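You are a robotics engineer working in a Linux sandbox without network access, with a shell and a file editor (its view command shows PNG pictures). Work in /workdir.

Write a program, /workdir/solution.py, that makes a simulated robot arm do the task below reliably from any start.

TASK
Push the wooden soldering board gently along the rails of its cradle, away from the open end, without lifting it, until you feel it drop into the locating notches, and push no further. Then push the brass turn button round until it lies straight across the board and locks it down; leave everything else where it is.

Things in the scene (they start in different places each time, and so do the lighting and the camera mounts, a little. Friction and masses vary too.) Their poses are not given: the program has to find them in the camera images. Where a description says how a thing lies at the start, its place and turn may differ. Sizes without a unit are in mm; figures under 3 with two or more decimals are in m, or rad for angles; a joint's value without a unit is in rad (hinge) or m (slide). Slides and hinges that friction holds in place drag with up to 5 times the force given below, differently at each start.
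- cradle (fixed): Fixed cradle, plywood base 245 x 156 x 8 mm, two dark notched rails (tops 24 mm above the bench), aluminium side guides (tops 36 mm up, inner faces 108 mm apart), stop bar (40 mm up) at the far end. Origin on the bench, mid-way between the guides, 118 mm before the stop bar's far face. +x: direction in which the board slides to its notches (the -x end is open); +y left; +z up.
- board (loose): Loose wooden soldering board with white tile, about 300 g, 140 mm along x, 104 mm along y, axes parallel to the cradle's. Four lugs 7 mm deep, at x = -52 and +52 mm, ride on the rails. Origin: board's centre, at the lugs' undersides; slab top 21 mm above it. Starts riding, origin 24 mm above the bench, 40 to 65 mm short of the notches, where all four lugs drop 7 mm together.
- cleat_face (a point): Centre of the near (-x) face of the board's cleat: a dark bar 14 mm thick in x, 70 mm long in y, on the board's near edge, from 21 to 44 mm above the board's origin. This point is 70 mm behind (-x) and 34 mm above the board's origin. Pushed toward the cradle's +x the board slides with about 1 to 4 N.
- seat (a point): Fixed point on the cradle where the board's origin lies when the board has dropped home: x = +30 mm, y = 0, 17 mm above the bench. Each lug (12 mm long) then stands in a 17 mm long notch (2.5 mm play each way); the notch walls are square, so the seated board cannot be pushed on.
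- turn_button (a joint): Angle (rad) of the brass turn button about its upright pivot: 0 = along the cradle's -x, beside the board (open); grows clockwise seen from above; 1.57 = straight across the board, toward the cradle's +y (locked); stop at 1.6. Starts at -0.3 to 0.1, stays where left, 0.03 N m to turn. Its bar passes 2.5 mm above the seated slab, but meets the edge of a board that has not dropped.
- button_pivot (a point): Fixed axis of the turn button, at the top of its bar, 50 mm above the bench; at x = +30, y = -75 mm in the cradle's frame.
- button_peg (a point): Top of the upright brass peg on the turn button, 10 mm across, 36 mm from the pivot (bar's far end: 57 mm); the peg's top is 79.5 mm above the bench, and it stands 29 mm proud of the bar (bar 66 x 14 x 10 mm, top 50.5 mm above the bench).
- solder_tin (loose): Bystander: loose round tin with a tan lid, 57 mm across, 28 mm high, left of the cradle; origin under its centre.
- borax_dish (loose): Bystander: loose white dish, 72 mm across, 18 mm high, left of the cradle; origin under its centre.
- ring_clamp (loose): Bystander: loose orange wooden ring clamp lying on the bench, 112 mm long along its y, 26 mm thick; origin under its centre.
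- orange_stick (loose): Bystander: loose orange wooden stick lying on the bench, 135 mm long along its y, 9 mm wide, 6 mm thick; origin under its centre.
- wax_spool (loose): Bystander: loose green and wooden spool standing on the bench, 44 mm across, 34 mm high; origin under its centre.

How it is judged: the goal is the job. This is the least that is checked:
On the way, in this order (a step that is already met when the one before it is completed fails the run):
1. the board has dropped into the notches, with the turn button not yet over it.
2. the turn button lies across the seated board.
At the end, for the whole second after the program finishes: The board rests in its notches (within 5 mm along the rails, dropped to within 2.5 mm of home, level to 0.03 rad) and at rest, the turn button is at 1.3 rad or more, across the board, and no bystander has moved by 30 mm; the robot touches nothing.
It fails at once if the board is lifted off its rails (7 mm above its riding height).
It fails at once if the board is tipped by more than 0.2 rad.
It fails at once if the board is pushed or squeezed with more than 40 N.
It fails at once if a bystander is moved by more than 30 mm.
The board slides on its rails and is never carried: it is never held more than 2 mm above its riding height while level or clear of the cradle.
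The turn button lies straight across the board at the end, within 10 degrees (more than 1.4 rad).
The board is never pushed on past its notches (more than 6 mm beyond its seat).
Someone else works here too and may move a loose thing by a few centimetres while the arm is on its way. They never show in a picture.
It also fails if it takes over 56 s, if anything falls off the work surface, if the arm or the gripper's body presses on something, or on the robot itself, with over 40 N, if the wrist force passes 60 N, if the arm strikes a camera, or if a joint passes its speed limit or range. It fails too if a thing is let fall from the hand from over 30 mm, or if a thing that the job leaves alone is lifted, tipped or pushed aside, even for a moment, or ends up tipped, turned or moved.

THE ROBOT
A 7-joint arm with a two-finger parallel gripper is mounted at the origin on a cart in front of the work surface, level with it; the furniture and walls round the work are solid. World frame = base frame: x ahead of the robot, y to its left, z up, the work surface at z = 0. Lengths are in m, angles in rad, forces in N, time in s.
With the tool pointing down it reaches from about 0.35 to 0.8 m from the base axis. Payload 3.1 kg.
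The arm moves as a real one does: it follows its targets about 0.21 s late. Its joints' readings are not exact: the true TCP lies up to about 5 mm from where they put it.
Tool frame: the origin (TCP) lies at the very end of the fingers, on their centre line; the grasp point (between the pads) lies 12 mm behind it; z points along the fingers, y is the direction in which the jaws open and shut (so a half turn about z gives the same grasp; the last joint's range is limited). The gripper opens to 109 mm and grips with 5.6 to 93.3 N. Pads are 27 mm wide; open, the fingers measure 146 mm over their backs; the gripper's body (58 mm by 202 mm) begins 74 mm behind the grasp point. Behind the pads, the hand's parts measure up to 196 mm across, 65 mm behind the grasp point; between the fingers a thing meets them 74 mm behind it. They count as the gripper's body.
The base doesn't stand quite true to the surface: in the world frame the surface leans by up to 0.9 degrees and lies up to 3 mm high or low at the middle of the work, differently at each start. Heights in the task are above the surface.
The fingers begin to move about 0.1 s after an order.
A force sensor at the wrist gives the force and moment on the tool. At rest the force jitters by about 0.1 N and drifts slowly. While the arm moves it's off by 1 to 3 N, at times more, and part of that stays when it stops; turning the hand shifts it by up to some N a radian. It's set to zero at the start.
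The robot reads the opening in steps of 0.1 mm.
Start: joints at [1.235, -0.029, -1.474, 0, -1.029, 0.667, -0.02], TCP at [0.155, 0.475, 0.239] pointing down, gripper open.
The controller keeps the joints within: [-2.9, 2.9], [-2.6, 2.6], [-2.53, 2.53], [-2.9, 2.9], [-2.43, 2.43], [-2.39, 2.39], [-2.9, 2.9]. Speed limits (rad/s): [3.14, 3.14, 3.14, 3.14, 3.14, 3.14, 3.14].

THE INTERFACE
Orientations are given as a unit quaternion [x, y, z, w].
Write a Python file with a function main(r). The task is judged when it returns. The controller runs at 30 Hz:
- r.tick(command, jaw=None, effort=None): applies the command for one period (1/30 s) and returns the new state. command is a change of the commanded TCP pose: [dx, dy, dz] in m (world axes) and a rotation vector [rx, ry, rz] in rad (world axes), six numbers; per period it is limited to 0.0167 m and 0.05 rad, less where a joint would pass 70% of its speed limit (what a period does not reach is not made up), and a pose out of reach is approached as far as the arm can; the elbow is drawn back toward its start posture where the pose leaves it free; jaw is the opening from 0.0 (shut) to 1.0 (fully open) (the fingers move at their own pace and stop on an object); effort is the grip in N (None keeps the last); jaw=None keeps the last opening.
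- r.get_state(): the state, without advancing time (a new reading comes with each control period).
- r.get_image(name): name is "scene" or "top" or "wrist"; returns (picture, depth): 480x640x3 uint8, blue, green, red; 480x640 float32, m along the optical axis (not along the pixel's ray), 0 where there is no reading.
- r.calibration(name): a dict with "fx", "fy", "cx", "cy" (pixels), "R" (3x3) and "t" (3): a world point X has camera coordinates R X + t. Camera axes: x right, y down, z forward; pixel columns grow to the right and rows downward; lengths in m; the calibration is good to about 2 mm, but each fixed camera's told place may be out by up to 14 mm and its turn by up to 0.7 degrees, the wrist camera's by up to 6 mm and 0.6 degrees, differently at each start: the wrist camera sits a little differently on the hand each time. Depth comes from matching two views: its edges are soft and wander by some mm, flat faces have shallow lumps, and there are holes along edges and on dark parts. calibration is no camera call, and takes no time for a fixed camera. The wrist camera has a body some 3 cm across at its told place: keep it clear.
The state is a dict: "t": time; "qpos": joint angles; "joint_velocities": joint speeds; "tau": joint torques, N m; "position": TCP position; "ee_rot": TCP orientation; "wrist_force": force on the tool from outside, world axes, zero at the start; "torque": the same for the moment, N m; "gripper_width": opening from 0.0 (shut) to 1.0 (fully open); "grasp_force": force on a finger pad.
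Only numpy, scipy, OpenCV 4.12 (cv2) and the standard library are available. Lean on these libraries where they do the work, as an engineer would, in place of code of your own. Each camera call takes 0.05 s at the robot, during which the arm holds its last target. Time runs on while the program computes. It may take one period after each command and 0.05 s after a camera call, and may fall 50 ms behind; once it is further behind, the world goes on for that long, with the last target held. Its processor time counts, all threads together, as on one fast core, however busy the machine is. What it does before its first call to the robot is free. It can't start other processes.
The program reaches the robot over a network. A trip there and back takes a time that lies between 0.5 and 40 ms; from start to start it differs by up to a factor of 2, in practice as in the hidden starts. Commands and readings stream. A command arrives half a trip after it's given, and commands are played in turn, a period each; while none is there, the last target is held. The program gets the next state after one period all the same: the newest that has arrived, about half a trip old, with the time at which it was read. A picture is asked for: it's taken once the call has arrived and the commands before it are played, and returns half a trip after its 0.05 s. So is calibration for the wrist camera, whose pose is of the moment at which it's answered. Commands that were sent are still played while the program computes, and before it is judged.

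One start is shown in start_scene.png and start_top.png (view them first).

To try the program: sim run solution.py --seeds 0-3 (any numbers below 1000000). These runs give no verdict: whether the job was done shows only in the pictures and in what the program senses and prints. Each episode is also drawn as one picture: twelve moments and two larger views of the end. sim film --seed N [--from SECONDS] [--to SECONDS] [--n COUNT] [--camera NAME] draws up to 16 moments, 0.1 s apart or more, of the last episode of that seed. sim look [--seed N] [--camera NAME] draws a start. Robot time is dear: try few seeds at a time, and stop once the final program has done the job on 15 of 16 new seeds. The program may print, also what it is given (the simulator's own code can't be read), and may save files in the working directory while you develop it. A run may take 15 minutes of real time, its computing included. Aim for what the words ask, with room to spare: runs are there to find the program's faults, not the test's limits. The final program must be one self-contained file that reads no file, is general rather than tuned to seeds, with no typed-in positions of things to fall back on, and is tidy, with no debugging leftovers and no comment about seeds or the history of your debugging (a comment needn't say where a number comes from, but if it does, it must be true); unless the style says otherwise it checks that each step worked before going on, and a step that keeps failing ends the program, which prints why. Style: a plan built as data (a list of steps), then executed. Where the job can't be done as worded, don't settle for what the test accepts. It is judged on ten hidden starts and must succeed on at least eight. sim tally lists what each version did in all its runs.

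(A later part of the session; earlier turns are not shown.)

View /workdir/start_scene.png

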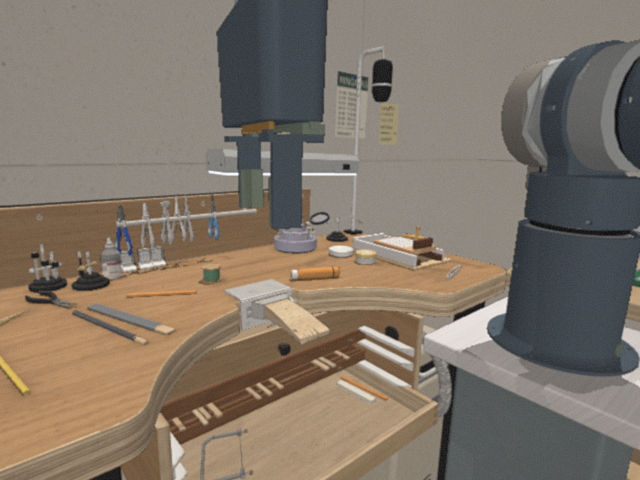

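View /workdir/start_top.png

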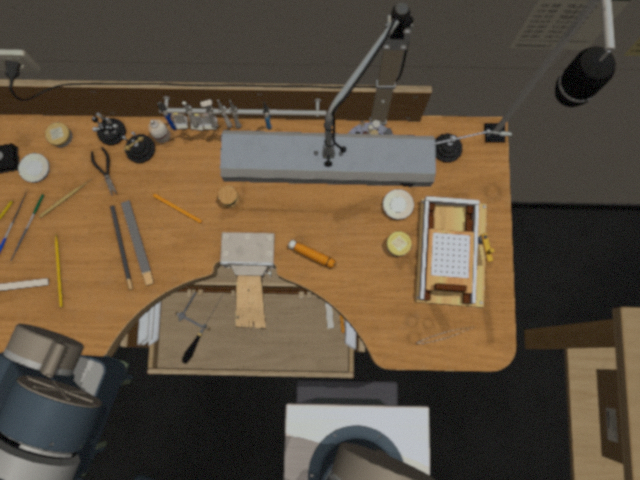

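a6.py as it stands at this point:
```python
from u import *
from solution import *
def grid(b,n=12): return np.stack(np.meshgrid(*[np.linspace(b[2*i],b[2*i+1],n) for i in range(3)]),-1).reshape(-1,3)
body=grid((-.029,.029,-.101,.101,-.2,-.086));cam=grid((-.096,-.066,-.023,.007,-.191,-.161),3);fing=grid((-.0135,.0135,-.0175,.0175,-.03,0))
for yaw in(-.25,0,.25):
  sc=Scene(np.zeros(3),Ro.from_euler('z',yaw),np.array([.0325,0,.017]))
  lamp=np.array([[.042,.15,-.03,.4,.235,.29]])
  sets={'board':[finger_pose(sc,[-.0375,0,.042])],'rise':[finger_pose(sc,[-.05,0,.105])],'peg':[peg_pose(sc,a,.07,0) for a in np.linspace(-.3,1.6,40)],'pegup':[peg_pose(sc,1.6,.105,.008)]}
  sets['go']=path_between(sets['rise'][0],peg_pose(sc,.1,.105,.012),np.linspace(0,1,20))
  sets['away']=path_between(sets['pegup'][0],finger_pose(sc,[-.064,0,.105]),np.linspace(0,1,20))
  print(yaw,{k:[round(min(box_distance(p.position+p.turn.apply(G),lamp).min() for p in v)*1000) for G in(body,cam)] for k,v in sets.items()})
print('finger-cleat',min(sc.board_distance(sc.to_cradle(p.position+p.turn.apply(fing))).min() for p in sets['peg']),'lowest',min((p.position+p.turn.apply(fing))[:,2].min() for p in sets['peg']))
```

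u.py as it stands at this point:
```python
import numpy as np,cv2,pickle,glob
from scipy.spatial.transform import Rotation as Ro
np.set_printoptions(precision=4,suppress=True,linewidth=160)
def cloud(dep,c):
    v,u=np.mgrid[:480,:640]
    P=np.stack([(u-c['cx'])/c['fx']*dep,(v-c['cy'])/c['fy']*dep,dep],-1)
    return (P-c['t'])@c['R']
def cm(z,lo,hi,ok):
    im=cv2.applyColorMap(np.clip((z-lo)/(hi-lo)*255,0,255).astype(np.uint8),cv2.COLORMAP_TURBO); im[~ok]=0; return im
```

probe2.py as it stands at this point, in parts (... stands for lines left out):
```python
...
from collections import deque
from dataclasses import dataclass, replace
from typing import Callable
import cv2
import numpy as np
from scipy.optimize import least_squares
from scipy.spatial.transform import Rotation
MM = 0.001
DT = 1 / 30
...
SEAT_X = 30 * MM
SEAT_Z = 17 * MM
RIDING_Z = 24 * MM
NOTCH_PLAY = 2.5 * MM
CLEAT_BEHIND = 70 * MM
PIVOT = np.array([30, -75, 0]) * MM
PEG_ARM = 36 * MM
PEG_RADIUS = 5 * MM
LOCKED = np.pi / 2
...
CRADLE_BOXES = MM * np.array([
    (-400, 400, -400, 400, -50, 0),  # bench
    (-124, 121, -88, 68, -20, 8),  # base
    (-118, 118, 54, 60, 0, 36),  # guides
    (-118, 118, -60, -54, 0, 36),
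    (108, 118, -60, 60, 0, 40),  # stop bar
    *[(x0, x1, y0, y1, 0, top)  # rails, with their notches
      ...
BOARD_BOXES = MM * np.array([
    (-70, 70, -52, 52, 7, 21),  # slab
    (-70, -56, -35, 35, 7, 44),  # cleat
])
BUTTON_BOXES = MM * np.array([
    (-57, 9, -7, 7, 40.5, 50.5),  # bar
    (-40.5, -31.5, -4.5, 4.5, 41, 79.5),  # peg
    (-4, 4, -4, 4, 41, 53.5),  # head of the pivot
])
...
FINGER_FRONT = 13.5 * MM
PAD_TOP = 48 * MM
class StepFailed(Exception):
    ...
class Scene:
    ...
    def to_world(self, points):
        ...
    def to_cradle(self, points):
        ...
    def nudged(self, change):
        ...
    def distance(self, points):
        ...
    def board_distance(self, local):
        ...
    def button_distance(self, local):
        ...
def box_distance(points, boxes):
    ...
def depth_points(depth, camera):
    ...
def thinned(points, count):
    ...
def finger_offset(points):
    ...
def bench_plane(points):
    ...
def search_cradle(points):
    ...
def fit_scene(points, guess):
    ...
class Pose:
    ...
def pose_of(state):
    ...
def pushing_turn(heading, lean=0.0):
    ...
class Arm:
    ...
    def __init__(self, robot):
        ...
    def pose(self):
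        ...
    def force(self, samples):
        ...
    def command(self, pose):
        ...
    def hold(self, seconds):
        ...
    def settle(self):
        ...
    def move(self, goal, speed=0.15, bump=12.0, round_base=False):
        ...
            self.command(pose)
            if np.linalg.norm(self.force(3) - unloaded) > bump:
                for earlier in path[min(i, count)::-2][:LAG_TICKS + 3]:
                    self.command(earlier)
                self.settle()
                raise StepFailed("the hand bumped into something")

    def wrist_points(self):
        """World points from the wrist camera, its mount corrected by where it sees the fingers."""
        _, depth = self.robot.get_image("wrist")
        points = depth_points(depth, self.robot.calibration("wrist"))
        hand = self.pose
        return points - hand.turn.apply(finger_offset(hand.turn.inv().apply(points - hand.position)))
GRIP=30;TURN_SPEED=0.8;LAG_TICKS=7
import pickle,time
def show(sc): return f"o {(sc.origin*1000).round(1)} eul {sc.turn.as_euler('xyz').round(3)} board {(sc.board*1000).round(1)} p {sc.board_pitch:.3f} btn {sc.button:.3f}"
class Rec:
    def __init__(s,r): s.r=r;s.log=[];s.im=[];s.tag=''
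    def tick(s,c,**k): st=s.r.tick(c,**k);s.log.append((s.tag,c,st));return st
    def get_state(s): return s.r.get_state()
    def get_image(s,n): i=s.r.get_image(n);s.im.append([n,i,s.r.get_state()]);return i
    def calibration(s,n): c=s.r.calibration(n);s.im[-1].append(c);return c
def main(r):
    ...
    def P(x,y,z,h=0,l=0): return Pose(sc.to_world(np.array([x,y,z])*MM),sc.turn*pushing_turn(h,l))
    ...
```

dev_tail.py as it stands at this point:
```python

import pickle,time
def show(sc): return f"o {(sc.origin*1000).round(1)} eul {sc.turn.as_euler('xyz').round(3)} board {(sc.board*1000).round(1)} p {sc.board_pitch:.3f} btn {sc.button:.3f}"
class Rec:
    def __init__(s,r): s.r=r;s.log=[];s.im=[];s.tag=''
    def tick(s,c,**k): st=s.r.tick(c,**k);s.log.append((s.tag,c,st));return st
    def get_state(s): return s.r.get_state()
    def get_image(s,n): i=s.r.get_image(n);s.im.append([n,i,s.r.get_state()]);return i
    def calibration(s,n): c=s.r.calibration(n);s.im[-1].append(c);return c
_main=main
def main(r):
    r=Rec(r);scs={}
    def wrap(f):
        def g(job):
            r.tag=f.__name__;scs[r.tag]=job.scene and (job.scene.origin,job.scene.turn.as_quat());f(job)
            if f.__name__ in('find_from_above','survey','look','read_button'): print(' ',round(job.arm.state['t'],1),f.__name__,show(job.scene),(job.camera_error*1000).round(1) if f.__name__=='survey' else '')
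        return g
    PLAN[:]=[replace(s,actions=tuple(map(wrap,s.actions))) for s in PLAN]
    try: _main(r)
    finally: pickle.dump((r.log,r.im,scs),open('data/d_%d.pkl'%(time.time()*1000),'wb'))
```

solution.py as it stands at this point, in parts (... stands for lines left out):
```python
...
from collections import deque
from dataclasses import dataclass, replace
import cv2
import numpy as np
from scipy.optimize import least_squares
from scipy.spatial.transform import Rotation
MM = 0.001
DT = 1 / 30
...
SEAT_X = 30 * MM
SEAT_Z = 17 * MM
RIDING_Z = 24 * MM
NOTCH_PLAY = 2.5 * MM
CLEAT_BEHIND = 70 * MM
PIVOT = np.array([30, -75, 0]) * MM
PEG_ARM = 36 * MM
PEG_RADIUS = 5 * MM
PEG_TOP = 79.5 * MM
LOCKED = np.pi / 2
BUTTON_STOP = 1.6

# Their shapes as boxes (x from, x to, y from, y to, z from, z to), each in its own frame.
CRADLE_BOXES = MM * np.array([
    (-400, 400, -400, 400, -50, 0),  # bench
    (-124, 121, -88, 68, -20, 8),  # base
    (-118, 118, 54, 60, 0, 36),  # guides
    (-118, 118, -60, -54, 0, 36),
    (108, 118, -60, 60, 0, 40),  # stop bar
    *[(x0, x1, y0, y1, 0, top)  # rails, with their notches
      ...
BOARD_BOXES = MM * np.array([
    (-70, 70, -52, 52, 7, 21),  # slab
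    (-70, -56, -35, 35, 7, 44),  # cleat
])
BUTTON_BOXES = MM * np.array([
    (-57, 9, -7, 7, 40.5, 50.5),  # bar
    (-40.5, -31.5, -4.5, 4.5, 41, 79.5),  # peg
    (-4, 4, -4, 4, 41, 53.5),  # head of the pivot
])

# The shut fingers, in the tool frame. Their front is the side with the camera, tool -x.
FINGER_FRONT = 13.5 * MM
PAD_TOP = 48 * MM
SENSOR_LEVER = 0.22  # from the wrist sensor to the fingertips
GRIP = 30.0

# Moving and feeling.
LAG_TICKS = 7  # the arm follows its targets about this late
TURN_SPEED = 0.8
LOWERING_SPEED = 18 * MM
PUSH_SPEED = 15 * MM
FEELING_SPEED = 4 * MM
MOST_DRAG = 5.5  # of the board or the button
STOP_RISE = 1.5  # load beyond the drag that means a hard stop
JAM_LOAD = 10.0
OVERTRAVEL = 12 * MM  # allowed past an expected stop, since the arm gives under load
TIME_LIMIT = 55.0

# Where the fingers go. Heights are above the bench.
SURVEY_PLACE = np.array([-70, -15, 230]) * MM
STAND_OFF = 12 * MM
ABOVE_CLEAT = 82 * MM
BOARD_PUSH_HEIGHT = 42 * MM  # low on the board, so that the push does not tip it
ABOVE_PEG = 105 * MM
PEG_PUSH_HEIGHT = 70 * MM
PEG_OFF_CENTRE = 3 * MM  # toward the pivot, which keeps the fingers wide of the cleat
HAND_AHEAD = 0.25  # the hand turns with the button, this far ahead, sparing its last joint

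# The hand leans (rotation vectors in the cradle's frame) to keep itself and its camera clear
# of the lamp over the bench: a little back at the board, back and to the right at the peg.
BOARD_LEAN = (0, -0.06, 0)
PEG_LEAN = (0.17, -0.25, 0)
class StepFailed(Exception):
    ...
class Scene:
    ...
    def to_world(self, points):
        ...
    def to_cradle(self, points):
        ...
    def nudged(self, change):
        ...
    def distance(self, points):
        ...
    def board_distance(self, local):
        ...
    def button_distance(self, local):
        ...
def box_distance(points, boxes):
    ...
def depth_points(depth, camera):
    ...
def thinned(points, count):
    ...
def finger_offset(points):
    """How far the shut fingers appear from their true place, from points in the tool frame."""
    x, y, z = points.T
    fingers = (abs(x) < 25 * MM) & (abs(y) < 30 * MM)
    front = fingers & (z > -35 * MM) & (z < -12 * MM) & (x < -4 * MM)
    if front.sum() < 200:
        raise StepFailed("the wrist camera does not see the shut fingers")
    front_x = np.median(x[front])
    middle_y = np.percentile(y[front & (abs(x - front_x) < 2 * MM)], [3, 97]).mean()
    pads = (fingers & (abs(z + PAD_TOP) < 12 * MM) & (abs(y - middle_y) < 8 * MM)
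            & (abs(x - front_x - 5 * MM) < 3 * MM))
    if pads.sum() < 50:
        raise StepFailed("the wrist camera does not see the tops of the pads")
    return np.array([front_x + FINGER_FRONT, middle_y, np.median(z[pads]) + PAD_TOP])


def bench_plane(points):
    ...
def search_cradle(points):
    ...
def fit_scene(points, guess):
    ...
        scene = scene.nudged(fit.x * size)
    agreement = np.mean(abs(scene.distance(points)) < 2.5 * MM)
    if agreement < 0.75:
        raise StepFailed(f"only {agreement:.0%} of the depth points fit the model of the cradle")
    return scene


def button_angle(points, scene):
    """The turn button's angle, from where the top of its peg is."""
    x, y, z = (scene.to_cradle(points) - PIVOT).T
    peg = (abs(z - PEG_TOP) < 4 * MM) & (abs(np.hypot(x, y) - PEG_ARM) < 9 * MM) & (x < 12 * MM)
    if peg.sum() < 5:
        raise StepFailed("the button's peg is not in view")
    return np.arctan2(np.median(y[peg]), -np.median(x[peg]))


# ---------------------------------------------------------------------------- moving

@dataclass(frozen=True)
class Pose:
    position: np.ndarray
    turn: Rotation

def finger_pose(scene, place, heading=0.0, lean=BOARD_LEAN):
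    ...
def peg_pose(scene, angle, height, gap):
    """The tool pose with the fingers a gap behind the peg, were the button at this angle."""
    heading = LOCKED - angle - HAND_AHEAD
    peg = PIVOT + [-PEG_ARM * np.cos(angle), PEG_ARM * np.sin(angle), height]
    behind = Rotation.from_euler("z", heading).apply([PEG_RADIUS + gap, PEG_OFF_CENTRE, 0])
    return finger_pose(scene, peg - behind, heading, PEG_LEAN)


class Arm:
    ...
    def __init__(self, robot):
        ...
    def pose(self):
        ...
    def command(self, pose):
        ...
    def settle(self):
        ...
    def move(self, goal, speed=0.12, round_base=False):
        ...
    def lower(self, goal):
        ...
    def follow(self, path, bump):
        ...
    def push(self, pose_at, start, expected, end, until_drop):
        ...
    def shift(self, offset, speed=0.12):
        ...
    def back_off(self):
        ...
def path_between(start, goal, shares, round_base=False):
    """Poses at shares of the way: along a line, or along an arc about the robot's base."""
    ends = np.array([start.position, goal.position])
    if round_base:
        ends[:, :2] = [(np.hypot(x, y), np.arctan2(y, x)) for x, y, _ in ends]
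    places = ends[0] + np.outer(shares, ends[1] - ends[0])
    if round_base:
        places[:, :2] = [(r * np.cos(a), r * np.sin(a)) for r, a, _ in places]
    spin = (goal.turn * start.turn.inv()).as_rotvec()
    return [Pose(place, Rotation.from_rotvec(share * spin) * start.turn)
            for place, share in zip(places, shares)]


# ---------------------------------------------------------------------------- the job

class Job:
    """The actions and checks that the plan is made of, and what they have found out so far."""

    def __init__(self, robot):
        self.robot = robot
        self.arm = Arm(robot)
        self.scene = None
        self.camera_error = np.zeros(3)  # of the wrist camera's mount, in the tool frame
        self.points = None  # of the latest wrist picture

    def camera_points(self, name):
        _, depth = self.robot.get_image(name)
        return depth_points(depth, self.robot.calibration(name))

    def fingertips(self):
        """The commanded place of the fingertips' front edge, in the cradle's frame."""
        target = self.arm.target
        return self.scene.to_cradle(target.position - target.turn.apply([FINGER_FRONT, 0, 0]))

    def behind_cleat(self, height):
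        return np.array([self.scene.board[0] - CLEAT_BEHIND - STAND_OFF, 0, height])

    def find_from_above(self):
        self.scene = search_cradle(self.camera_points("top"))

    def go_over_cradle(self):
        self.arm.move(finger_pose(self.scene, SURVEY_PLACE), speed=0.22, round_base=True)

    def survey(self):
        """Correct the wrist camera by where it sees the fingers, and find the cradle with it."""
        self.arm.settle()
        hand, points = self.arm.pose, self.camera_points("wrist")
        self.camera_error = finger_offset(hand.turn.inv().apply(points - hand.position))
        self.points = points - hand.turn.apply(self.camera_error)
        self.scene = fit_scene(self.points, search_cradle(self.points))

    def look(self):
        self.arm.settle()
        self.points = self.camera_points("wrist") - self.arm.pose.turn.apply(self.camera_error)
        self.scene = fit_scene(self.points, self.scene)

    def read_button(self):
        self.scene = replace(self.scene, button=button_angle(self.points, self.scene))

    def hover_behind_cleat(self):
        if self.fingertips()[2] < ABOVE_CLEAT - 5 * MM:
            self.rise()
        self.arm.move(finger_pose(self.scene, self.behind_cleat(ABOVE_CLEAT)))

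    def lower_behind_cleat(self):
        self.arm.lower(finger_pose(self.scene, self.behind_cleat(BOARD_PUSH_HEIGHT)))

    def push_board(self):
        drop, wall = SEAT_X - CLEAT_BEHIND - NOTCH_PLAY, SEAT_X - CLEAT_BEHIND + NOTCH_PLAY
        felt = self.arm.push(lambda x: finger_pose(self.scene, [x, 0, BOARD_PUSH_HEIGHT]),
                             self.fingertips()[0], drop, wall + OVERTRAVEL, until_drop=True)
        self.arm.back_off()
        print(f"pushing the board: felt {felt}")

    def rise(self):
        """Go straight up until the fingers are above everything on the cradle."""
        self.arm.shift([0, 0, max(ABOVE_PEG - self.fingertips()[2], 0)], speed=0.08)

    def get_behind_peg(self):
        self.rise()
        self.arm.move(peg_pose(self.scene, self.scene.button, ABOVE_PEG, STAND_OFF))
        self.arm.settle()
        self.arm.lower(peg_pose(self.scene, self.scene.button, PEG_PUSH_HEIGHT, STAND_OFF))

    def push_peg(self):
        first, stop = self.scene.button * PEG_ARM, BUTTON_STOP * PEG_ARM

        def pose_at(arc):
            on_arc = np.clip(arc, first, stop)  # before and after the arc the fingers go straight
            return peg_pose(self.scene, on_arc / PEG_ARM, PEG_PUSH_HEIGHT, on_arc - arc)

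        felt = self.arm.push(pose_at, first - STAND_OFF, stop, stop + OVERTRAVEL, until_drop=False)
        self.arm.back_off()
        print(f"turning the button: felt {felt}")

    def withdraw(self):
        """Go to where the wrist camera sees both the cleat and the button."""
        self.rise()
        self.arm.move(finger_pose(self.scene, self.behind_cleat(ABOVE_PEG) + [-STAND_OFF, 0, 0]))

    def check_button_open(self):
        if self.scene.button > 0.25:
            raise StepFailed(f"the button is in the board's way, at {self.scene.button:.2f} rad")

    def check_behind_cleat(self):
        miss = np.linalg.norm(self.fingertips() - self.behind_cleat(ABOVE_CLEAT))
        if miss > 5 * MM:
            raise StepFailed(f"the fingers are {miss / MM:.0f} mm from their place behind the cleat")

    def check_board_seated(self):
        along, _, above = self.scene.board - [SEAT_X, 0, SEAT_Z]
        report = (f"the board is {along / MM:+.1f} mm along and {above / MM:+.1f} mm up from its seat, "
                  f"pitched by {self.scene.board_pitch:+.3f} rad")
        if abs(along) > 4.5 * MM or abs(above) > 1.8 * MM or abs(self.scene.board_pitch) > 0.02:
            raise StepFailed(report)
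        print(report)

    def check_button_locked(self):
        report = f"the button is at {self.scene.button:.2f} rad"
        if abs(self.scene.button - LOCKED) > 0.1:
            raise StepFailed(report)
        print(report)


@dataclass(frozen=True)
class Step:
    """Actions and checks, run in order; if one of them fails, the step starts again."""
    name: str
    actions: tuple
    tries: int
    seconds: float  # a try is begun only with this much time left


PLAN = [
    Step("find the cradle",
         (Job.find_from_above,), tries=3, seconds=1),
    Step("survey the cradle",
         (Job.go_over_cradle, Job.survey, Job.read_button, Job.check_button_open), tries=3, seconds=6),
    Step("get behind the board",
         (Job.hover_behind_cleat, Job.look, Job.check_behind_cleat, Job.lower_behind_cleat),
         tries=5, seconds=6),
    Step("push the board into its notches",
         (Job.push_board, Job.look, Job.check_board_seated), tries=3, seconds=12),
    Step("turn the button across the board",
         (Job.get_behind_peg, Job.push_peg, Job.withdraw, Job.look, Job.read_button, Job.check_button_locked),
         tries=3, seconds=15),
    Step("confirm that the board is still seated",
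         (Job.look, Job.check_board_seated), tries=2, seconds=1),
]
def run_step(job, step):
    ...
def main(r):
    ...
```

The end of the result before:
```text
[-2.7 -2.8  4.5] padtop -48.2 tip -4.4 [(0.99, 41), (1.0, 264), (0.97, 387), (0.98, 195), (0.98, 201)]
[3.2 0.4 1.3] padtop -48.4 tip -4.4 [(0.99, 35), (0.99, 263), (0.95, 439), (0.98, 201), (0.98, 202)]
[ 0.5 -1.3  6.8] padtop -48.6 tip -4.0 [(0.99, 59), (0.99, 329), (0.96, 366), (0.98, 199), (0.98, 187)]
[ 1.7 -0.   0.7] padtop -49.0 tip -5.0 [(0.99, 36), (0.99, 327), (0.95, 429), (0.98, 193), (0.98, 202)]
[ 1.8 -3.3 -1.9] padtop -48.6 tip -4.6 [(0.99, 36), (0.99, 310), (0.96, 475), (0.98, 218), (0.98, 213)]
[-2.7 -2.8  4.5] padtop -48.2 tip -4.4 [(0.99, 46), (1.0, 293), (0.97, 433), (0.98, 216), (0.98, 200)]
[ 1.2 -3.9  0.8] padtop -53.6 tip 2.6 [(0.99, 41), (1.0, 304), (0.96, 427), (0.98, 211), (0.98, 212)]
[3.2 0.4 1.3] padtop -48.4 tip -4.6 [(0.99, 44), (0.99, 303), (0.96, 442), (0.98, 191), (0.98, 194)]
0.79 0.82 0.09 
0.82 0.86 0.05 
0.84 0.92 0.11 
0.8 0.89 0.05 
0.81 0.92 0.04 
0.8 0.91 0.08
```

```bash
cd /workdir; python3 - <<'E'
s=open('solution.py').read()
def rep(a,b):
    global s
    assert s.count(a)==1,a
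    s=s.replace(a,b)
rep("PAD_TOP = 48 * MM","PAD_TOP = 44 * MM")
rep("PEG_OFF_CENTRE = 3 * MM","PEG_OFF_CENTRE = 5 * MM")
rep("PEG_PUSH_HEIGHT = 70 * MM","PEG_PUSH_HEIGHT = 71 * MM")
rep("(z > -35 * MM) & (z < -12 * MM)","(z > -33 * MM) & (z < -12 * MM)")
rep("(abs(z + PAD_TOP) < 12 * MM)","(abs(z + PAD_TOP) < 14 * MM)")
rep('''    peg = PIVOT + [-PEG_ARM * np.cos(angle), PEG_ARM * np.sin(angle), height]
    behind = Rotation.from_euler("z", heading).apply([PEG_RADIUS + gap, PEG_OFF_CENTRE, 0])
''','''    peg = PIVOT + Rotation.from_euler("z", -angle).apply([-PEG_ARM, -gap, height])
    behind = Rotation.from_euler("z", heading).apply([PEG_RADIUS, PEG_OFF_CENTRE, 0])
''')
open('solution.py','w').write(s)
E
python3 a6.py
cat > inj.py <<'E'

_n={'lower':0,'push':0}
_lower=Arm.lower;_push=Arm.push
def lower(self,goal):
    _n['lower']+=1
    if _n['lower']==1:
        d=-self.target.turn.apply([.024,0,0])*[1,1,0];self.shift(d);self.settle();goal=replace(goal,position=goal.position+d)
    _lower(self,goal)
def push(self,pose_at,start,expected,end,until_drop):
    _n['push']+=1
    if _n['push']==1: end=expected-.004
    if _n['push']==3: end=expected-.008
    return _push(self,pose_at,start,expected,end,until_drop)
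Arm.lower=lower;Arm.push=push
for i,s in enumerate(PLAN): PLAN[i]=replace(s,seconds=min(s.seconds,9))
E
mv data/d_* old; cat solution.py inj.py dev_tail.py > dev2.py; sim run dev2.py --seeds 10 | grep -v read_button; python3 - <<'E'
from u import *
from solution import *
log,im,scs=pickle.load(open(sorted(glob.glob('data/d_*'))[-1],'rb'));o,q=scs['lower_behind_cleat'];R=Ro.from_quat(q).inv()
for t,c,s in [l for l in log if l[0]=='lower_behind_cleat'][45:85]:
  H=Ro.from_quat(s['ee_rot']);print(round(s['t'],2),(R.apply(s['position']+H.apply([-FINGER_FRONT,0,0])-o)*1000).round(1),s['wrist_force'].round(1))
E
```

```text
-0.25 {'board': [47, 8], 'rise': [55, 18], 'peg': [7, 20], 'pegup': [5, 52], 'go': [55, 18], 'away': [5, 19]}
0 {'board': [72, 9], 'rise': [82, 19], 'peg': [12, 11], 'pegup': [12, 48], 'go': [46, 14], 'away': [12, 9]}
0.25 {'board': [55, 4], 'rise': [60, 14], 'peg': [17, 2], 'pegup': [18, 39], 'go': [39, 9], 'away': [18, 0]}
finger-cleat 0.004057118801942976 lowest 0.060420516349366876
seed 10: ran (48.96 s, 1.13 s of it while the program computed)
  peaks (forces smoothed over 0.04 s; joint_speed as a share of its limit): {'wrist_N': 23.0, 'joint_speed': 0.54}
  printed:
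      0.0 find_from_above o [ 516. -156.  -11.] eul [ 0.    0.   -0.15] board [-22.   0.  24.] p 0.000 btn 0.000 
      4.0 survey o [ 518.  -155.7   -3.6] eul [ 0.013  0.017 -0.152] board [-31.4  -0.7  24.2] p -0.001 btn 0.000 [4.9 2.4 0.8]
      6.4 look o [ 518.2 -157.4   -4.2] eul [ 0.013  0.017 -0.155] board [-31.8   0.4  24.3] p -0.002 btn -0.003 
    get behind the board, try 1 of 5: the hand bumped into something
      10.9 look o [ 517.9 -157.2   -4.2] eul [ 0.012  0.016 -0.151] board [-31.3  -0.   24.3] p -0.003 btn -0.003 
    pushing the board: felt nothing
      19.5 look o [ 517.8 -157.4   -4.2] eul [ 0.012  0.016 -0.158] board [23.2 -1.3 24.3] p -0.003 btn -0.003 
    push the board into its notches, try 1 of 3: the board is -6.8 mm along and +7.3 mm up from its seat, pitched by -0.003 rad
    pushing the board: felt the drop
      23.1 look o [ 517.  -157.    -4.2] eul [ 0.012  0.016 -0.155] board [28.5 -0.2 17.4] p -0.004 btn -0.003 
    the board is -1.5 mm along and +0.4 mm up from its seat, pitched by -0.004 rad
    turning the button: felt nothing
      35.9 look o [ 517.5 -156.3   -4.1] eul [ 0.012  0.016 -0.151] board [28.   0.2 17.3] p -0.002 btn -0.003 
    turn the button across the board, try 1 of 3: the button is at 1.23 rad
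    turning the button: felt a hard stop
      46.8 look o [ 521.6 -156.9   -4.1] eul [ 0.012  0.017 -0.152] board [24.7  0.3 17.3] p -0.003 btn 1.229 
    the button is at 1.48 rad
      47.4 look o [ 518.5 -156.8   -4.1] eul [ 0.012  0.017 -0.156] board [27.2 -0.3 17.3] p -0.003 btn 1.480 
    the board is -2.8 mm along and +0.3 mm up from its seat, pitched by -0.003 rad
    Done: the board is seated and locked.
seed 10 drawn, picture: /workdir/pics/film_15_10.png
1 run
8.07 [-89.1   1.2  80.7] [ 0.5 -0.1 -0.2]
8.1 [-89.3   1.3  79.9] [0.1 0.8 0. ]
8.13 [-89.5   1.3  79.2] [ 0.   1.  -0.2]
8.17 [-89.7   1.3  78.4] [0.3 1.  0.1]
8.2 [-89.7   1.3  77.8] [0.1 0.8 0. ]
8.23 [-89.7   1.3  77.2] [-0.1  0.6 -0.1]
8.27 [-89.7   1.3  76.6] [ 0.4  0.7 -0.2]
8.3 [-89.6   1.3  76. ] [0.6 0.3 0.4]
8.33 [-89.6   1.3  75.4] [0.3 0.4 0.3]
8.37 [-89.6   1.2  74.8] [ 0.2  0.4 -0. ]
8.4 [-89.6   1.2  74.2] [0.2 0.5 0. ]
8.43 [-89.6   1.2  73.6] [0.4 0.3 0.1]
8.47 [-89.6   1.2  73. ] [ 0.5  0.4 -0. ]
8.5 [-89.6   1.2  72.4] [ 0.7 -0.  -0.3]
8.53 [-89.6   1.2  71.8] [ 0.   0.2 -0.3]
8.57 [-89.6   1.2  71.2] [ 0.2 -0.  -0.1]
8.6 [-89.6   1.2  70.7] [0.2 0.2 0.5]
8.63 [-89.6   1.2  70.3] [-1.5  0.7 10.4]
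8.67 [-89.5   1.1  70.3] [-2.1  1.1  9.1]
8.7 [-89.5   1.2  70.2] [-3.5  1.3 16.6]
8.73 [-89.5   1.1  70.2] [-4.2  2.2 19.5]
8.77 [-89.5   1.2  70.1] [-5.1  2.  21.5]
8.8 [-89.5   1.1  70.1] [-5.4  2.1 22.6]
8.83 [-89.5   1.1  70.1] [-5.3  2.3 22.5]
8.87 [-89.5   1.1  70.1] [-5.4  2.2 22.5]
8.9 [-89.5   1.1  70.1] [-5.4  2.2 22.7]
8.93 [-89.5   1.1  70.1] [-5.4  2.1 22.6]
8.97 [-89.5   1.1  70.1] [-5.4  2.1 22.1]
9.0 [-89.5   1.1  70.2] [-5.1  2.2 19.8]
9.03 [-89.5   1.1  70.2] [-4.3  1.9 16.4]
9.07 [-89.5   1.1  70.3] [-3.1  1.3 12.4]
9.1 [-89.5   1.1  70.3] [-2.2  0.8  8.2]
9.13 [-89.5   1.1  70.4] [-1.1  0.6  4.5]
9.17 [-89.5   1.1  70.5] [-0.2  0.4  1.4]
9.2 [-89.6   1.2  70.7] [ 0.4 -0.1 -0.8]
9.23 [-89.8   1.2  71. ] [ 0.5 -0.4 -0.6]
9.27 [-90.    1.3  71.6] [-0.  -0.2 -1. ]
9.3 [-90.1   1.3  72.4] [ 0.3 -0.  -1.1]
9.33 [-89.9   1.3  73.3] [ 0.8 -0.8 -1.3]
9.37 [-89.7   1.3  74.1] [ 0.4  0.1 -0.9]
```

```bash
cd /workdir; python3 - <<'E'
s=open('solution.py').read()
def rep(a,b):
    global s
    assert s.count(a)==1,a
    s=s.replace(a,b)
rep("PAD_TOP = 44 * MM","PAD_TOP = 45.5 * MM")
a=s.index("def button_angle"); b=s.index("# ---------------------------------------------------------------------------- moving")
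s=s[:a]+'''def with_button_read(points, scene):
    """The scene with the button's angle taken from the line between its pivot's head and its peg."""
    local = scene.to_cradle(points) - PIVOT
    radius, z = np.hypot(local[:, 0], local[:, 1]), local[:, 2]
    head = local[(z > BAR_TOP + 1.2 * MM) & (z < BAR_TOP + 6 * MM) & (radius < 10 * MM)]
    peg = local[(abs(z - PEG_TOP) < 4 * MM) & (abs(radius - PEG_ARM) < 9 * MM)]
    if min(len(head), len(peg)) < 5:
        raise StepFailed("the turn button is not in view")
    x, y, _ = np.median(peg, axis=0) - np.median(head, axis=0)
    return replace(scene, button=np.arctan2(y, -x))


'''+s[b:]
rep("PEG_TOP = 79.5 * MM\n","PEG_TOP = 79.5 * MM\nBAR_TOP = 50.5 * MM\n")
rep("        self.points = None  # of the latest wrist picture\n","")
a=s.index("        self.points = points - hand"); b=s.index("    def hover_behind_cleat")
s=s[:a]+'''        points -= hand.turn.apply(self.camera_error)
        scene = fit_scene(points, search_cradle(points))
        self.scene = fit_scene(points, with_button_read(points, scene))

    def look_at_board(self):
        self.scene = fit_scene(self.wrist_points(), self.scene)

    def look_at_button(self):
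        points = self.wrist_points()
        self.scene = fit_scene(points, with_button_read(points, self.scene))

'''+s[b:]
rep('''    def fingertips(self):''','''    def wrist_points(self):
        self.arm.settle()
        return self.camera_points("wrist") - self.arm.pose.turn.apply(self.camera_error)

    def fingertips(self):''')
rep("Job.survey, Job.read_button, ","Job.survey, ")
rep("Job.look, Job.read_button, ","Job.look_at_button, ")
s=s.replace("Job.look, ","Job.look_at_board, ")
rep("tries=3, seconds=15","tries=3, seconds=14")
open('solution.py','w').write(s)
E
sed -i "s/'survey','look','read_button'/'survey','look_at_board','look_at_button'/" dev_tail.py
cat > a8.py <<'E'
from u import *
from solution import *
for f in sorted(glob.glob('old/d_*')+glob.glob('data/d_*')):
  log,im,scs=pickle.load(open(f,'rb'));out=[]
  for i,(n,(rgb,dep),s,c) in enumerate(im[1:]):
    H=Ro.from_quat(s['ee_rot']);P=depth_points(dep,c)
    if i==0: off=finger_offset(H.inv().apply(P-s['position']))
    P-=H.apply(off)
    if i==0: sc=fit_scene(P,search_cradle(P))
    l=sc.to_cradle(P)-PIVOT;nh=((l[:,2]>.0517)&(l[:,2]<.0565)&(np.hypot(*l[:,:2].T)<.01)).sum()
    try: sc=with_button_read(P,sc)
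    except StepFailed: out.append('x')
    sc=fit_scene(P,sc);out.append(f"{sc.origin[0]*1000:.1f}/{sc.board[0]*1000:.1f}/{sc.button:.3f}({nh})")
  print(*out)
E
python3 a8.py
```

```text
517.9/-31.4/-0.015(85) 517.5/-31.2/-0.017(105) 517.8/-31.3/-0.001(149) 517.8/23.2/-0.008(314) 517.4/27.9/-0.014(326) 517.3/28.1/1.220(168) 518.7/27.2/1.577(164) 518.8/27.0/1.570(164)
556.1/-32.1/-0.171(69) x 557.5/-33.0/-0.171(0) 556.5/28.1/-0.171(349) 557.3/27.4/1.593(191) 557.7/26.9/1.579(194)
526.6/-29.5/-0.203(58) x 528.7/-30.8/-0.203(0) 528.2/27.4/-0.218(414) 528.8/26.5/1.582(201) 528.1/27.1/1.592(205)
515.4/-21.4/-0.138(52) 516.2/-21.9/-0.118(143) 516.2/27.7/-0.126(452) 516.5/27.2/1.590(179) 516.5/27.4/1.592(200)
498.2/-26.4/0.021(55) x 497.9/-26.9/0.021(0) 497.3/28.7/0.009(335) 498.6/27.5/1.579(195) 498.1/27.8/1.586(200)
521.1/-24.5/-0.113(50) 521.0/-25.3/-0.091(131) 519.3/28.2/-0.098(335) 520.5/27.6/1.594(207) 521.1/26.9/1.590(222)
513.5/-13.7/-0.235(70) 513.7/-14.1/-0.227(286) 513.1/27.7/-0.238(396) 513.1/27.7/1.587(195) 513.2/27.6/1.574(201)
498.4/-27.4/0.002(82) 498.7/-27.7/0.014(39) 497.9/27.8/0.009(313) 498.8/26.4/1.569(186) 498.8/27.3/1.576(168)
512.9/-13.4/-0.223(65) 513.5/-13.8/-0.231(266) 513.7/26.8/-0.242(371) 513.7/27.2/1.593(181) 514.4/26.3/1.576(187)
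```

```bash
cd /workdir; sed -i 's/abs(along) > 4.5 \* MM/abs(along) > 5 * MM/' solution.py; python3 -m pyflakes solution.py 2>/dev/null; awk 'length>112{print FILENAME": "FNR}' solution.py; sed -n '1,100p;225,520p' solution.py
```

```bash
cd /workdir; sim run solution.py --seeds 100-107
```

```text
"""Slide the soldering board into its notches, then lock it with the turn button.

The cradle is found by fitting a box model to depth pictures. Both pushes are made with
the front of the shut fingers and are ended by the wrist force. The job is the list PLAN.
Units are m, rad, N and s.
"""
from collections import deque
from dataclasses import dataclass, replace

import cv2
import numpy as np
from scipy.optimize import least_squares
from scipy.spatial.transform import Rotation

MM = 0.001
DT = 1 / 30

# The cradle, the board and the button, in the cradle's frame.
SEAT_X = 30 * MM
SEAT_Z = 17 * MM
RIDING_Z = 24 * MM
NOTCH_PLAY = 2.5 * MM
CLEAT_BEHIND = 70 * MM
PIVOT = np.array([30, -75, 0]) * MM
PEG_ARM = 36 * MM
PEG_RADIUS = 5 * MM
PEG_TOP = 79.5 * MM
BAR_TOP = 50.5 * MM
LOCKED = np.pi / 2
BUTTON_STOP = 1.6

# Their shapes as boxes (x from, x to, y from, y to, z from, z to), each in its own frame.
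CRADLE_BOXES = MM * np.array([
    (-400, 400, -400, 400, -50, 0),  # bench
    (-124, 121, -88, 68, -20, 8),  # base
    (-118, 118, 54, 60, 0, 36),  # guides
    (-118, 118, -60, -54, 0, 36),
    (108, 118, -60, 60, 0, 40),  # stop bar
    *[(x0, x1, y0, y1, 0, top)  # rails, with their notches
      for y0, y1 in ((36, 53), (-53, -36))
      for x0, x1, top in ((-118, 110, 13), (-118, -30.5, 24), (-13.5, 73.5, 24), (90.5, 110, 24))],
    (20, 40, -85, -65, 0, 40),  # the button's post
])
BOARD_BOXES = MM * np.array([
    (-70, 70, -52, 52, 7, 21),  # slab
    (-70, -56, -35, 35, 7, 44),  # cleat
])
BUTTON_BOXES = MM * np.array([
    (-57, 9, -7, 7, 40.5, 50.5),  # bar
    (-40.5, -31.5, -4.5, 4.5, 41, 79.5),  # peg
    (-4, 4, -4, 4, 41, 53.5),  # head of the pivot
])

# The shut fingers, in the tool frame. Their front is the side with the camera, tool -x.
FINGER_FRONT = 13.5 * MM
PAD_TOP = 45.5 * MM
SENSOR_LEVER = 0.22  # from the wrist sensor to the fingertips
GRIP = 30.0

# Moving and feeling.
LAG_TICKS = 7  # the arm follows its targets about this late
TURN_SPEED = 0.8
LOWERING_SPEED = 18 * MM
PUSH_SPEED = 15 * MM
FEELING_SPEED = 4 * MM
MOST_DRAG = 5.5  # of the board or the button
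STOP_RISE = 1.5  # load beyond the drag that means a hard stop
JAM_LOAD = 10.0
OVERTRAVEL = 12 * MM  # allowed past an expected stop, since the arm gives under load
TIME_LIMIT = 55.0

# Where the fingers go. Heights are above the bench.
SURVEY_PLACE = np.array([-70, -15, 230]) * MM
STAND_OFF = 12 * MM
ABOVE_CLEAT = 82 * MM
BOARD_PUSH_HEIGHT = 42 * MM  # low on the board, so that the push does not tip it
ABOVE_PEG = 105 * MM
PEG_PUSH_HEIGHT = 71 * MM
PEG_OFF_CENTRE = 5 * MM  # toward the pivot, which keeps the fingers wide of the cleat
HAND_AHEAD = 0.25  # the hand turns with the button, this far ahead, sparing its last joint

# The hand leans (rotation vectors in the cradle's frame) to keep itself and its camera clear
# of the lamp over the bench: a little back at the board, back and to the right at the peg.
BOARD_LEAN = (0, -0.06, 0)
PEG_LEAN = (0.17, -0.25, 0)


class StepFailed(Exception):
    """A step did not do what it should; the message says why."""


# ---------------------------------------------------------------------------- seeing

@dataclass(frozen=True)
class Scene:
    """The cradle's pose in the world, and the board and the button in the cradle."""
    origin: np.ndarray
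    turn: Rotation
    board: np.ndarray
    board_pitch: float = 0.0
        replace(guess, board=place).board_distance(raised)).clip(0, 10 * MM).sum())
    scene = replace(guess, board=board, board_pitch=0.0)

    size = np.array([1, 1, 1, 10, 10, 10, 1, 1, 1, 10]) * MM
    for scale in (3 * MM, 1 * MM):
        # The second term holds still whatever the view leaves undetermined.
        fit = least_squares(lambda c: np.append(scene.nudged(c * size).distance(points), 0.1 * MM * c) / scale,
                            np.zeros(len(size)), loss="cauchy", max_nfev=12, ftol=1e-4)
        scene = scene.nudged(fit.x * size)
    agreement = np.mean(abs(scene.distance(points)) < 2.5 * MM)
    if agreement < 0.75:
        raise StepFailed(f"only {agreement:.0%} of the depth points fit the model of the cradle")
    return scene


def with_button_read(points, scene):
    """The scene with the button's angle taken from the line between its pivot's head and its peg."""
    local = scene.to_cradle(points) - PIVOT
    radius, z = np.hypot(local[:, 0], local[:, 1]), local[:, 2]
    head = local[(z > BAR_TOP + 1.2 * MM) & (z < BAR_TOP + 6 * MM) & (radius < 10 * MM)]
    peg = local[(abs(z - PEG_TOP) < 4 * MM) & (abs(radius - PEG_ARM) < 9 * MM)]
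    if min(len(head), len(peg)) < 5:
        raise StepFailed("the turn button is not in view")
    x, y, _ = np.median(peg, axis=0) - np.median(head, axis=0)
    return replace(scene, button=np.arctan2(y, -x))


# ---------------------------------------------------------------------------- moving

@dataclass(frozen=True)
class Pose:
    position: np.ndarray
    turn: Rotation


def finger_pose(scene, place, heading=0.0, lean=BOARD_LEAN):
    """The tool pose with the fingertips' front edge at a place in the cradle, facing a heading."""
    turn = scene.turn * Rotation.from_rotvec(lean) * Rotation.from_euler("yz", [np.pi, heading])
    return Pose(scene.to_world(place) + turn.apply([FINGER_FRONT, 0, 0]), turn)


def peg_pose(scene, angle, height, gap):
    """The tool pose with the fingers a gap behind the peg, were the button at this angle."""
    heading = LOCKED - angle - HAND_AHEAD
    peg = PIVOT + Rotation.from_euler("z", -angle).apply([-PEG_ARM, -gap, height])
    behind = Rotation.from_euler("z", heading).apply([PEG_RADIUS, PEG_OFF_CENTRE, 0])
    return finger_pose(scene, peg - behind, heading, PEG_LEAN)


class Arm:
    """Streams poses to the controller, with the jaws shut, and watches the wrist sensor."""

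    def __init__(self, robot):
        self.robot = robot
        self.state = robot.get_state()
        self.target = self.pose
        self.forces = deque([self.state["wrist_force"]], maxlen=8)
        self.loads = deque([0.0], maxlen=8)

    @property
    def pose(self):
        return Pose(np.array(self.state["position"]), Rotation.from_quat(self.state["ee_rot"]))

    def command(self, pose):
        change = np.append(pose.position - self.target.position,
                           (pose.turn * self.target.turn.inv()).as_rotvec())
        self.state = self.robot.tick(change, jaw=0.0, effort=GRIP)
        self.target = pose
        self.forces.append(self.state["wrist_force"])
        # The load on the front of the fingers, from the moment, which is quieter than the force.
        self.loads.append(self.pose.turn.inv().apply(self.state["torque"])[1] / SENSOR_LEVER)

    def settle(self):
        """Come to rest, clear of everything, and measure further moves from there."""
        for _ in range(2 * LAG_TICKS):
            self.command(self.target)
        self.target = self.pose

    def move(self, goal, speed=0.12, round_base=False):
        """Move smoothly through free space."""
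        seconds = max(np.linalg.norm(goal.position - self.target.position) / speed,
                      (goal.turn * self.target.turn.inv()).magnitude() / TURN_SPEED, 0.4)
        shares = (1 - np.cos(np.linspace(0, np.pi, round(seconds / DT) + 1))) / 2
        self.follow(path_between(self.target, goal, shares, round_base), bump=15.0)

    def lower(self, goal):
        """Move slowly enough to stop softly on anything that has got in the way."""
        seconds = np.linalg.norm(goal.position - self.target.position) / LOWERING_SPEED
        shares = np.linspace(0, 1, round(seconds / DT) + 2)
        self.follow(path_between(self.target, goal, shares), bump=4.0)

    def follow(self, path, bump):
        """Follow a path and wait for the arm; on meeting a force of `bump`, back away and fail."""
        unloaded = np.mean(self.forces, axis=0)
        for i, pose in enumerate(path + path[-1:] * LAG_TICKS):
            self.command(pose)
            if np.linalg.norm(np.mean(list(self.forces)[-2:], axis=0) - unloaded) > bump:
                for earlier in path[i::-1][:3 * LAG_TICKS]:
                    self.command(earlier)
                self.settle()
                raise StepFailed("the hand bumped into something")

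    def push(self, pose_at, start, expected, end, until_drop):
        """Push along pose_at(distance), slowly from just before the expected event; say what was felt.

        The push ends at a hard stop, at a jam, at `end`, or, if asked, at a sudden
        slackening of the load, which is how a drop feels.
        """
        unloaded = np.mean(self.loads)
        distance, loads, drag = start, [], None
        while distance < end:
            distance += DT * (PUSH_SPEED if distance < expected - 6 * MM else FEELING_SPEED)
            self.command(pose_at(distance))
            loads.append(self.loads[-1] - unloaded)
            if loads[-1] > JAM_LOAD:
                return "a jam"
            if distance < expected - 3 * MM or len(loads) < 12:
                continue
            usual = np.median(loads[-12:-2])
            if drag is None:
                drag = usual if usual > 0.4 else MOST_DRAG
            if until_drop and usual > 0.4 and usual - loads[-1] > max(0.25, 0.3 * usual):
                return "the drop"
            if loads[-1] > drag + STOP_RISE:
                return "a hard stop"
        return "nothing"

    def shift(self, offset, speed=0.12):
        self.move(replace(self.target, position=self.target.position + offset), speed)

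    def back_off(self):
        """Take the load off the fingers by drawing them back, on the level."""
        self.shift(self.target.turn.apply([STAND_OFF, 0, 0]) * [1, 1, 0])


def path_between(start, goal, shares, round_base=False):
    """Poses at shares of the way: along a line, or along an arc about the robot's base."""
    ends = np.array([start.position, goal.position])
    if round_base:
        ends[:, :2] = [(np.hypot(x, y), np.arctan2(y, x)) for x, y, _ in ends]
    places = ends[0] + np.outer(shares, ends[1] - ends[0])
    if round_base:
        places[:, :2] = [(r * np.cos(a), r * np.sin(a)) for r, a, _ in places]
    spin = (goal.turn * start.turn.inv()).as_rotvec()
    return [Pose(place, Rotation.from_rotvec(share * spin) * start.turn)
            for place, share in zip(places, shares)]


# ---------------------------------------------------------------------------- the job

class Job:
    """The actions and checks that the plan is made of, and what they have found out so far."""

    def __init__(self, robot):
        self.robot = robot
        self.arm = Arm(robot)
        self.scene = None
        self.camera_error = np.zeros(3)  # of the wrist camera's mount, in the tool frame

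    def camera_points(self, name):
        _, depth = self.robot.get_image(name)
        return depth_points(depth, self.robot.calibration(name))

    def wrist_points(self):
        self.arm.settle()
        return self.camera_points("wrist") - self.arm.pose.turn.apply(self.camera_error)

    def fingertips(self):
        """The commanded place of the fingertips' front edge, in the cradle's frame."""
        target = self.arm.target
        return self.scene.to_cradle(target.position - target.turn.apply([FINGER_FRONT, 0, 0]))

    def behind_cleat(self, height):
        return np.array([self.scene.board[0] - CLEAT_BEHIND - STAND_OFF, 0, height])

    def find_from_above(self):
        self.scene = search_cradle(self.camera_points("top"))

    def go_over_cradle(self):
        self.arm.move(finger_pose(self.scene, SURVEY_PLACE), speed=0.22, round_base=True)

    def survey(self):
        """Correct the wrist camera by where it sees the fingers, and find the cradle with it."""
        self.arm.settle()
        hand, points = self.arm.pose, self.camera_points("wrist")
        self.camera_error = finger_offset(hand.turn.inv().apply(points - hand.position))
        points -= hand.turn.apply(self.camera_error)
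        scene = fit_scene(points, search_cradle(points))
        self.scene = fit_scene(points, with_button_read(points, scene))

    def look_at_board(self):
        self.scene = fit_scene(self.wrist_points(), self.scene)

    def look_at_button(self):
        points = self.wrist_points()
        self.scene = fit_scene(points, with_button_read(points, self.scene))

    def hover_behind_cleat(self):
        if self.fingertips()[2] < ABOVE_CLEAT - 5 * MM:
            self.rise()
        self.arm.move(finger_pose(self.scene, self.behind_cleat(ABOVE_CLEAT)))

    def lower_behind_cleat(self):
        self.arm.lower(finger_pose(self.scene, self.behind_cleat(BOARD_PUSH_HEIGHT)))

    def push_board(self):
        drop, wall = SEAT_X - CLEAT_BEHIND - NOTCH_PLAY, SEAT_X - CLEAT_BEHIND + NOTCH_PLAY
        felt = self.arm.push(lambda x: finger_pose(self.scene, [x, 0, BOARD_PUSH_HEIGHT]),
                             self.fingertips()[0], drop, wall + OVERTRAVEL, until_drop=True)
        self.arm.back_off()
        print(f"pushing the board: felt {felt}")

    def rise(self):
        """Go straight up until the fingers are above everything on the cradle."""
        self.arm.shift([0, 0, max(ABOVE_PEG - self.fingertips()[2], 0)], speed=0.08)

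    def get_behind_peg(self):
        self.rise()
        self.arm.move(peg_pose(self.scene, self.scene.button, ABOVE_PEG, STAND_OFF))
        self.arm.settle()
        self.arm.lower(peg_pose(self.scene, self.scene.button, PEG_PUSH_HEIGHT, STAND_OFF))

    def push_peg(self):
        first, stop = self.scene.button * PEG_ARM, BUTTON_STOP * PEG_ARM

        def pose_at(arc):
            on_arc = np.clip(arc, first, stop)  # before and after the arc the fingers go straight
            return peg_pose(self.scene, on_arc / PEG_ARM, PEG_PUSH_HEIGHT, on_arc - arc)

        felt = self.arm.push(pose_at, first - STAND_OFF, stop, stop + OVERTRAVEL, until_drop=False)
        self.arm.back_off()
        print(f"turning the button: felt {felt}")

    def withdraw(self):
        """Go to where the wrist camera sees both the cleat and the button."""
        self.rise()
        self.arm.move(finger_pose(self.scene, self.behind_cleat(ABOVE_PEG) + [-STAND_OFF, 0, 0]))

    def check_button_open(self):
        if self.scene.button > 0.25:
            raise StepFailed(f"the button is in the board's way, at {self.scene.button:.2f} rad")

    def check_behind_cleat(self):
        miss = np.linalg.norm(self.fingertips() - self.behind_cleat(ABOVE_CLEAT))
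        if miss > 5 * MM:
            raise StepFailed(f"the fingers are {miss / MM:.0f} mm from their place behind the cleat")

    def check_board_seated(self):
        along, _, above = self.scene.board - [SEAT_X, 0, SEAT_Z]
        report = (f"the board is {along / MM:+.1f} mm along and {above / MM:+.1f} mm up from its seat, "
                  f"pitched by {self.scene.board_pitch:+.3f} rad")
        if abs(along) > 5 * MM or abs(above) > 1.8 * MM or abs(self.scene.board_pitch) > 0.02:
            raise StepFailed(report)
        print(report)

    def check_button_locked(self):
        report = f"the button is at {self.scene.button:.2f} rad"
        if abs(self.scene.button - LOCKED) > 0.1:
            raise StepFailed(report)
        print(report)


@dataclass(frozen=True)
class Step:
    """Actions and checks, run in order; if one of them fails, the step starts again."""
    name: str
    actions: tuple
    tries: int
    seconds: float  # a try is begun only with this much time left


PLAN = [
    Step("find the cradle",
         (Job.find_from_above,), tries=3, seconds=1),
    Step("survey the cradle",
         (Job.go_over_cradle, Job.survey, Job.check_button_open), tries=3, seconds=6),
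    Step("get behind the board",
         (Job.hover_behind_cleat, Job.look_at_board, Job.check_behind_cleat, Job.lower_behind_cleat),
         tries=5, seconds=6),
    Step("push the board into its notches",
         (Job.push_board, Job.look_at_board, Job.check_board_seated), tries=3, seconds=12),
    Step("turn the button across the board",
         (Job.get_behind_peg, Job.push_peg, Job.withdraw, Job.look_at_button, Job.check_button_locked),
         tries=3, seconds=14),
    Step("confirm that the board is still seated",
         (Job.look_at_board, Job.check_board_seated), tries=2, seconds=1),
]


def run_step(job, step):
    """Whether the step worked within its tries."""
    for attempt in range(1, step.tries + 1):
        if job.arm.state["t"] + step.seconds > TIME_LIMIT:
            print(f"{step.name}: too little time is left")
            break
        try:
```

```text
seed 100: ran (33.07 s, 0.83 s of it while the program computed)
  peaks (forces smoothed over 0.04 s; joint_speed as a share of its limit): {'wrist_N': 6.24, 'joint_speed': 0.53}
  printed:
    pushing the board: felt the drop
    the board is -2.8 mm along and +0.5 mm up from its seat, pitched by -0.003 rad
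    turning the button: felt a hard stop
    the button is at 1.59 rad
    the board is -2.1 mm along and +0.5 mm up from its seat, pitched by -0.003 rad
    Done: the board is seated and locked.
seed 101: ran (33.57 s, 0.83 s of it while the program computed)
  peaks (forces smoothed over 0.04 s; joint_speed as a share of its limit): {'wrist_N': 7.4, 'joint_speed': 0.52}
  printed:
    pushing the board: felt the drop
    the board is -1.8 mm along and +0.4 mm up from its seat, pitched by -0.004 rad
    turning the button: felt a hard stop
    the button is at 1.59 rad
    the board is -3.3 mm along and +0.3 mm up from its seat, pitched by -0.004 rad
    Done: the board is seated and locked.
seed 102: ran (32.41 s, 0.88 s of it while the program computed)
  peaks (forces smoothed over 0.04 s; joint_speed as a share of its limit): {'wrist_N': 7.1, 'joint_speed': 0.53}
  printed:
    pushing the board: felt the drop
    the board is -3.6 mm along and +0.4 mm up from its seat, pitched by -0.003 rad
    turning the button: felt a hard stop
    the button is at 1.59 rad
    the board is -3.1 mm along and +0.4 mm up from its seat, pitched by -0.003 rad
    Done: the board is seated and locked.
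seed 103: ran (32.87 s, 0.78 s of it while the program computed)
  peaks (forces smoothed over 0.04 s; joint_speed as a share of its limit): {'wrist_N': 8.32, 'joint_speed': 0.52}
  printed:
    pushing the board: felt the drop
    the board is -2.1 mm along and +0.2 mm up from its seat, pitched by -0.003 rad
    turning the button: felt a hard stop
    the button is at 1.60 rad
    the board is -2.4 mm along and +0.3 mm up from its seat, pitched by -0.003 rad
    Done: the board is seated and locked.
seed 104: ran (33.61 s, 0.86 s of it while the program computed)
  peaks (forces smoothed over 0.04 s; joint_speed as a share of its limit): {'wrist_N': 5.46, 'joint_speed': 0.5}
  printed:
    pushing the board: felt the drop
    the board is -3.6 mm along and +0.4 mm up from its seat, pitched by -0.003 rad
    turning the button: felt a hard stop
    the button is at 1.59 rad
    the board is -2.6 mm along and +0.4 mm up from its seat, pitched by -0.003 rad
    Done: the board is seated and locked.
seed 105: ran (38.59 s, 0.88 s of it while the program computed)
  peaks (forces smoothed over 0.04 s; joint_speed as a share of its limit): {'wrist_N': 11.54, 'joint_speed': 0.52}
  printed:
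    pushing the board: felt the drop
    push the board into its notches, try 1 of 3: the board is -4.0 mm along and +4.3 mm up from its seat, pitched by +0.006 rad
    pushing the board: felt a hard stop
    the board is +1.9 mm along and +0.4 mm up from its seat, pitched by -0.002 rad
    turning the button: felt a hard stop
    the button is at 1.58 rad
    the board is +1.5 mm along and +0.5 mm up from its seat, pitched by -0.003 rad
    Done: the board is seated and locked.
seed 106: ran (33.41 s, 0.79 s of it while the program computed)
  peaks (forces smoothed over 0.04 s; joint_speed as a share of its limit): {'wrist_N': 8.51, 'joint_speed': 0.5}
  printed:
    pushing the board: felt the drop
    the board is -2.3 mm along and +0.4 mm up from its seat, pitched by -0.003 rad
    turning the button: felt a hard stop
    the button is at 1.58 rad
    the board is -2.2 mm along and +0.4 mm up from its seat, pitched by -0.004 rad
    Done: the board is seated and locked.
seed 107: ran (33.05 s, 0.82 s of it while the program computed)
  peaks (forces smoothed over 0.04 s; joint_speed as a share of its limit): {'wrist_N': 5.5, 'joint_speed': 0.51}
  printed:
    pushing the board: felt the drop
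    the board is -5.0 mm along and +0.4 mm up from its seat, pitched by -0.004 rad
    turning the button: felt a hard stop
    the button is at 1.58 rad
    the board is -3.4 mm along and +0.4 mm up from its seat, pitched by -0.005 rad
    Done: the board is seated and locked.
seed 100 drawn, picture: /workdir/pics/film_23_100.png
seed 101 drawn, picture: /workdir/pics/film_23_101.png
seed 102 drawn, picture: /workdir/pics/film_23_102.png
seed 103 drawn, picture: /workdir/pics/film_23_103.png
seed 104 drawn, picture: /workdir/pics/film_23_104.png
seed 105 drawn, picture: /workdir/pics/film_23_105.png
seed 106 drawn, picture: /workdir/pics/film_23_106.png
seed 107 drawn, picture: /workdir/pics/film_23_107.png
8 run
```

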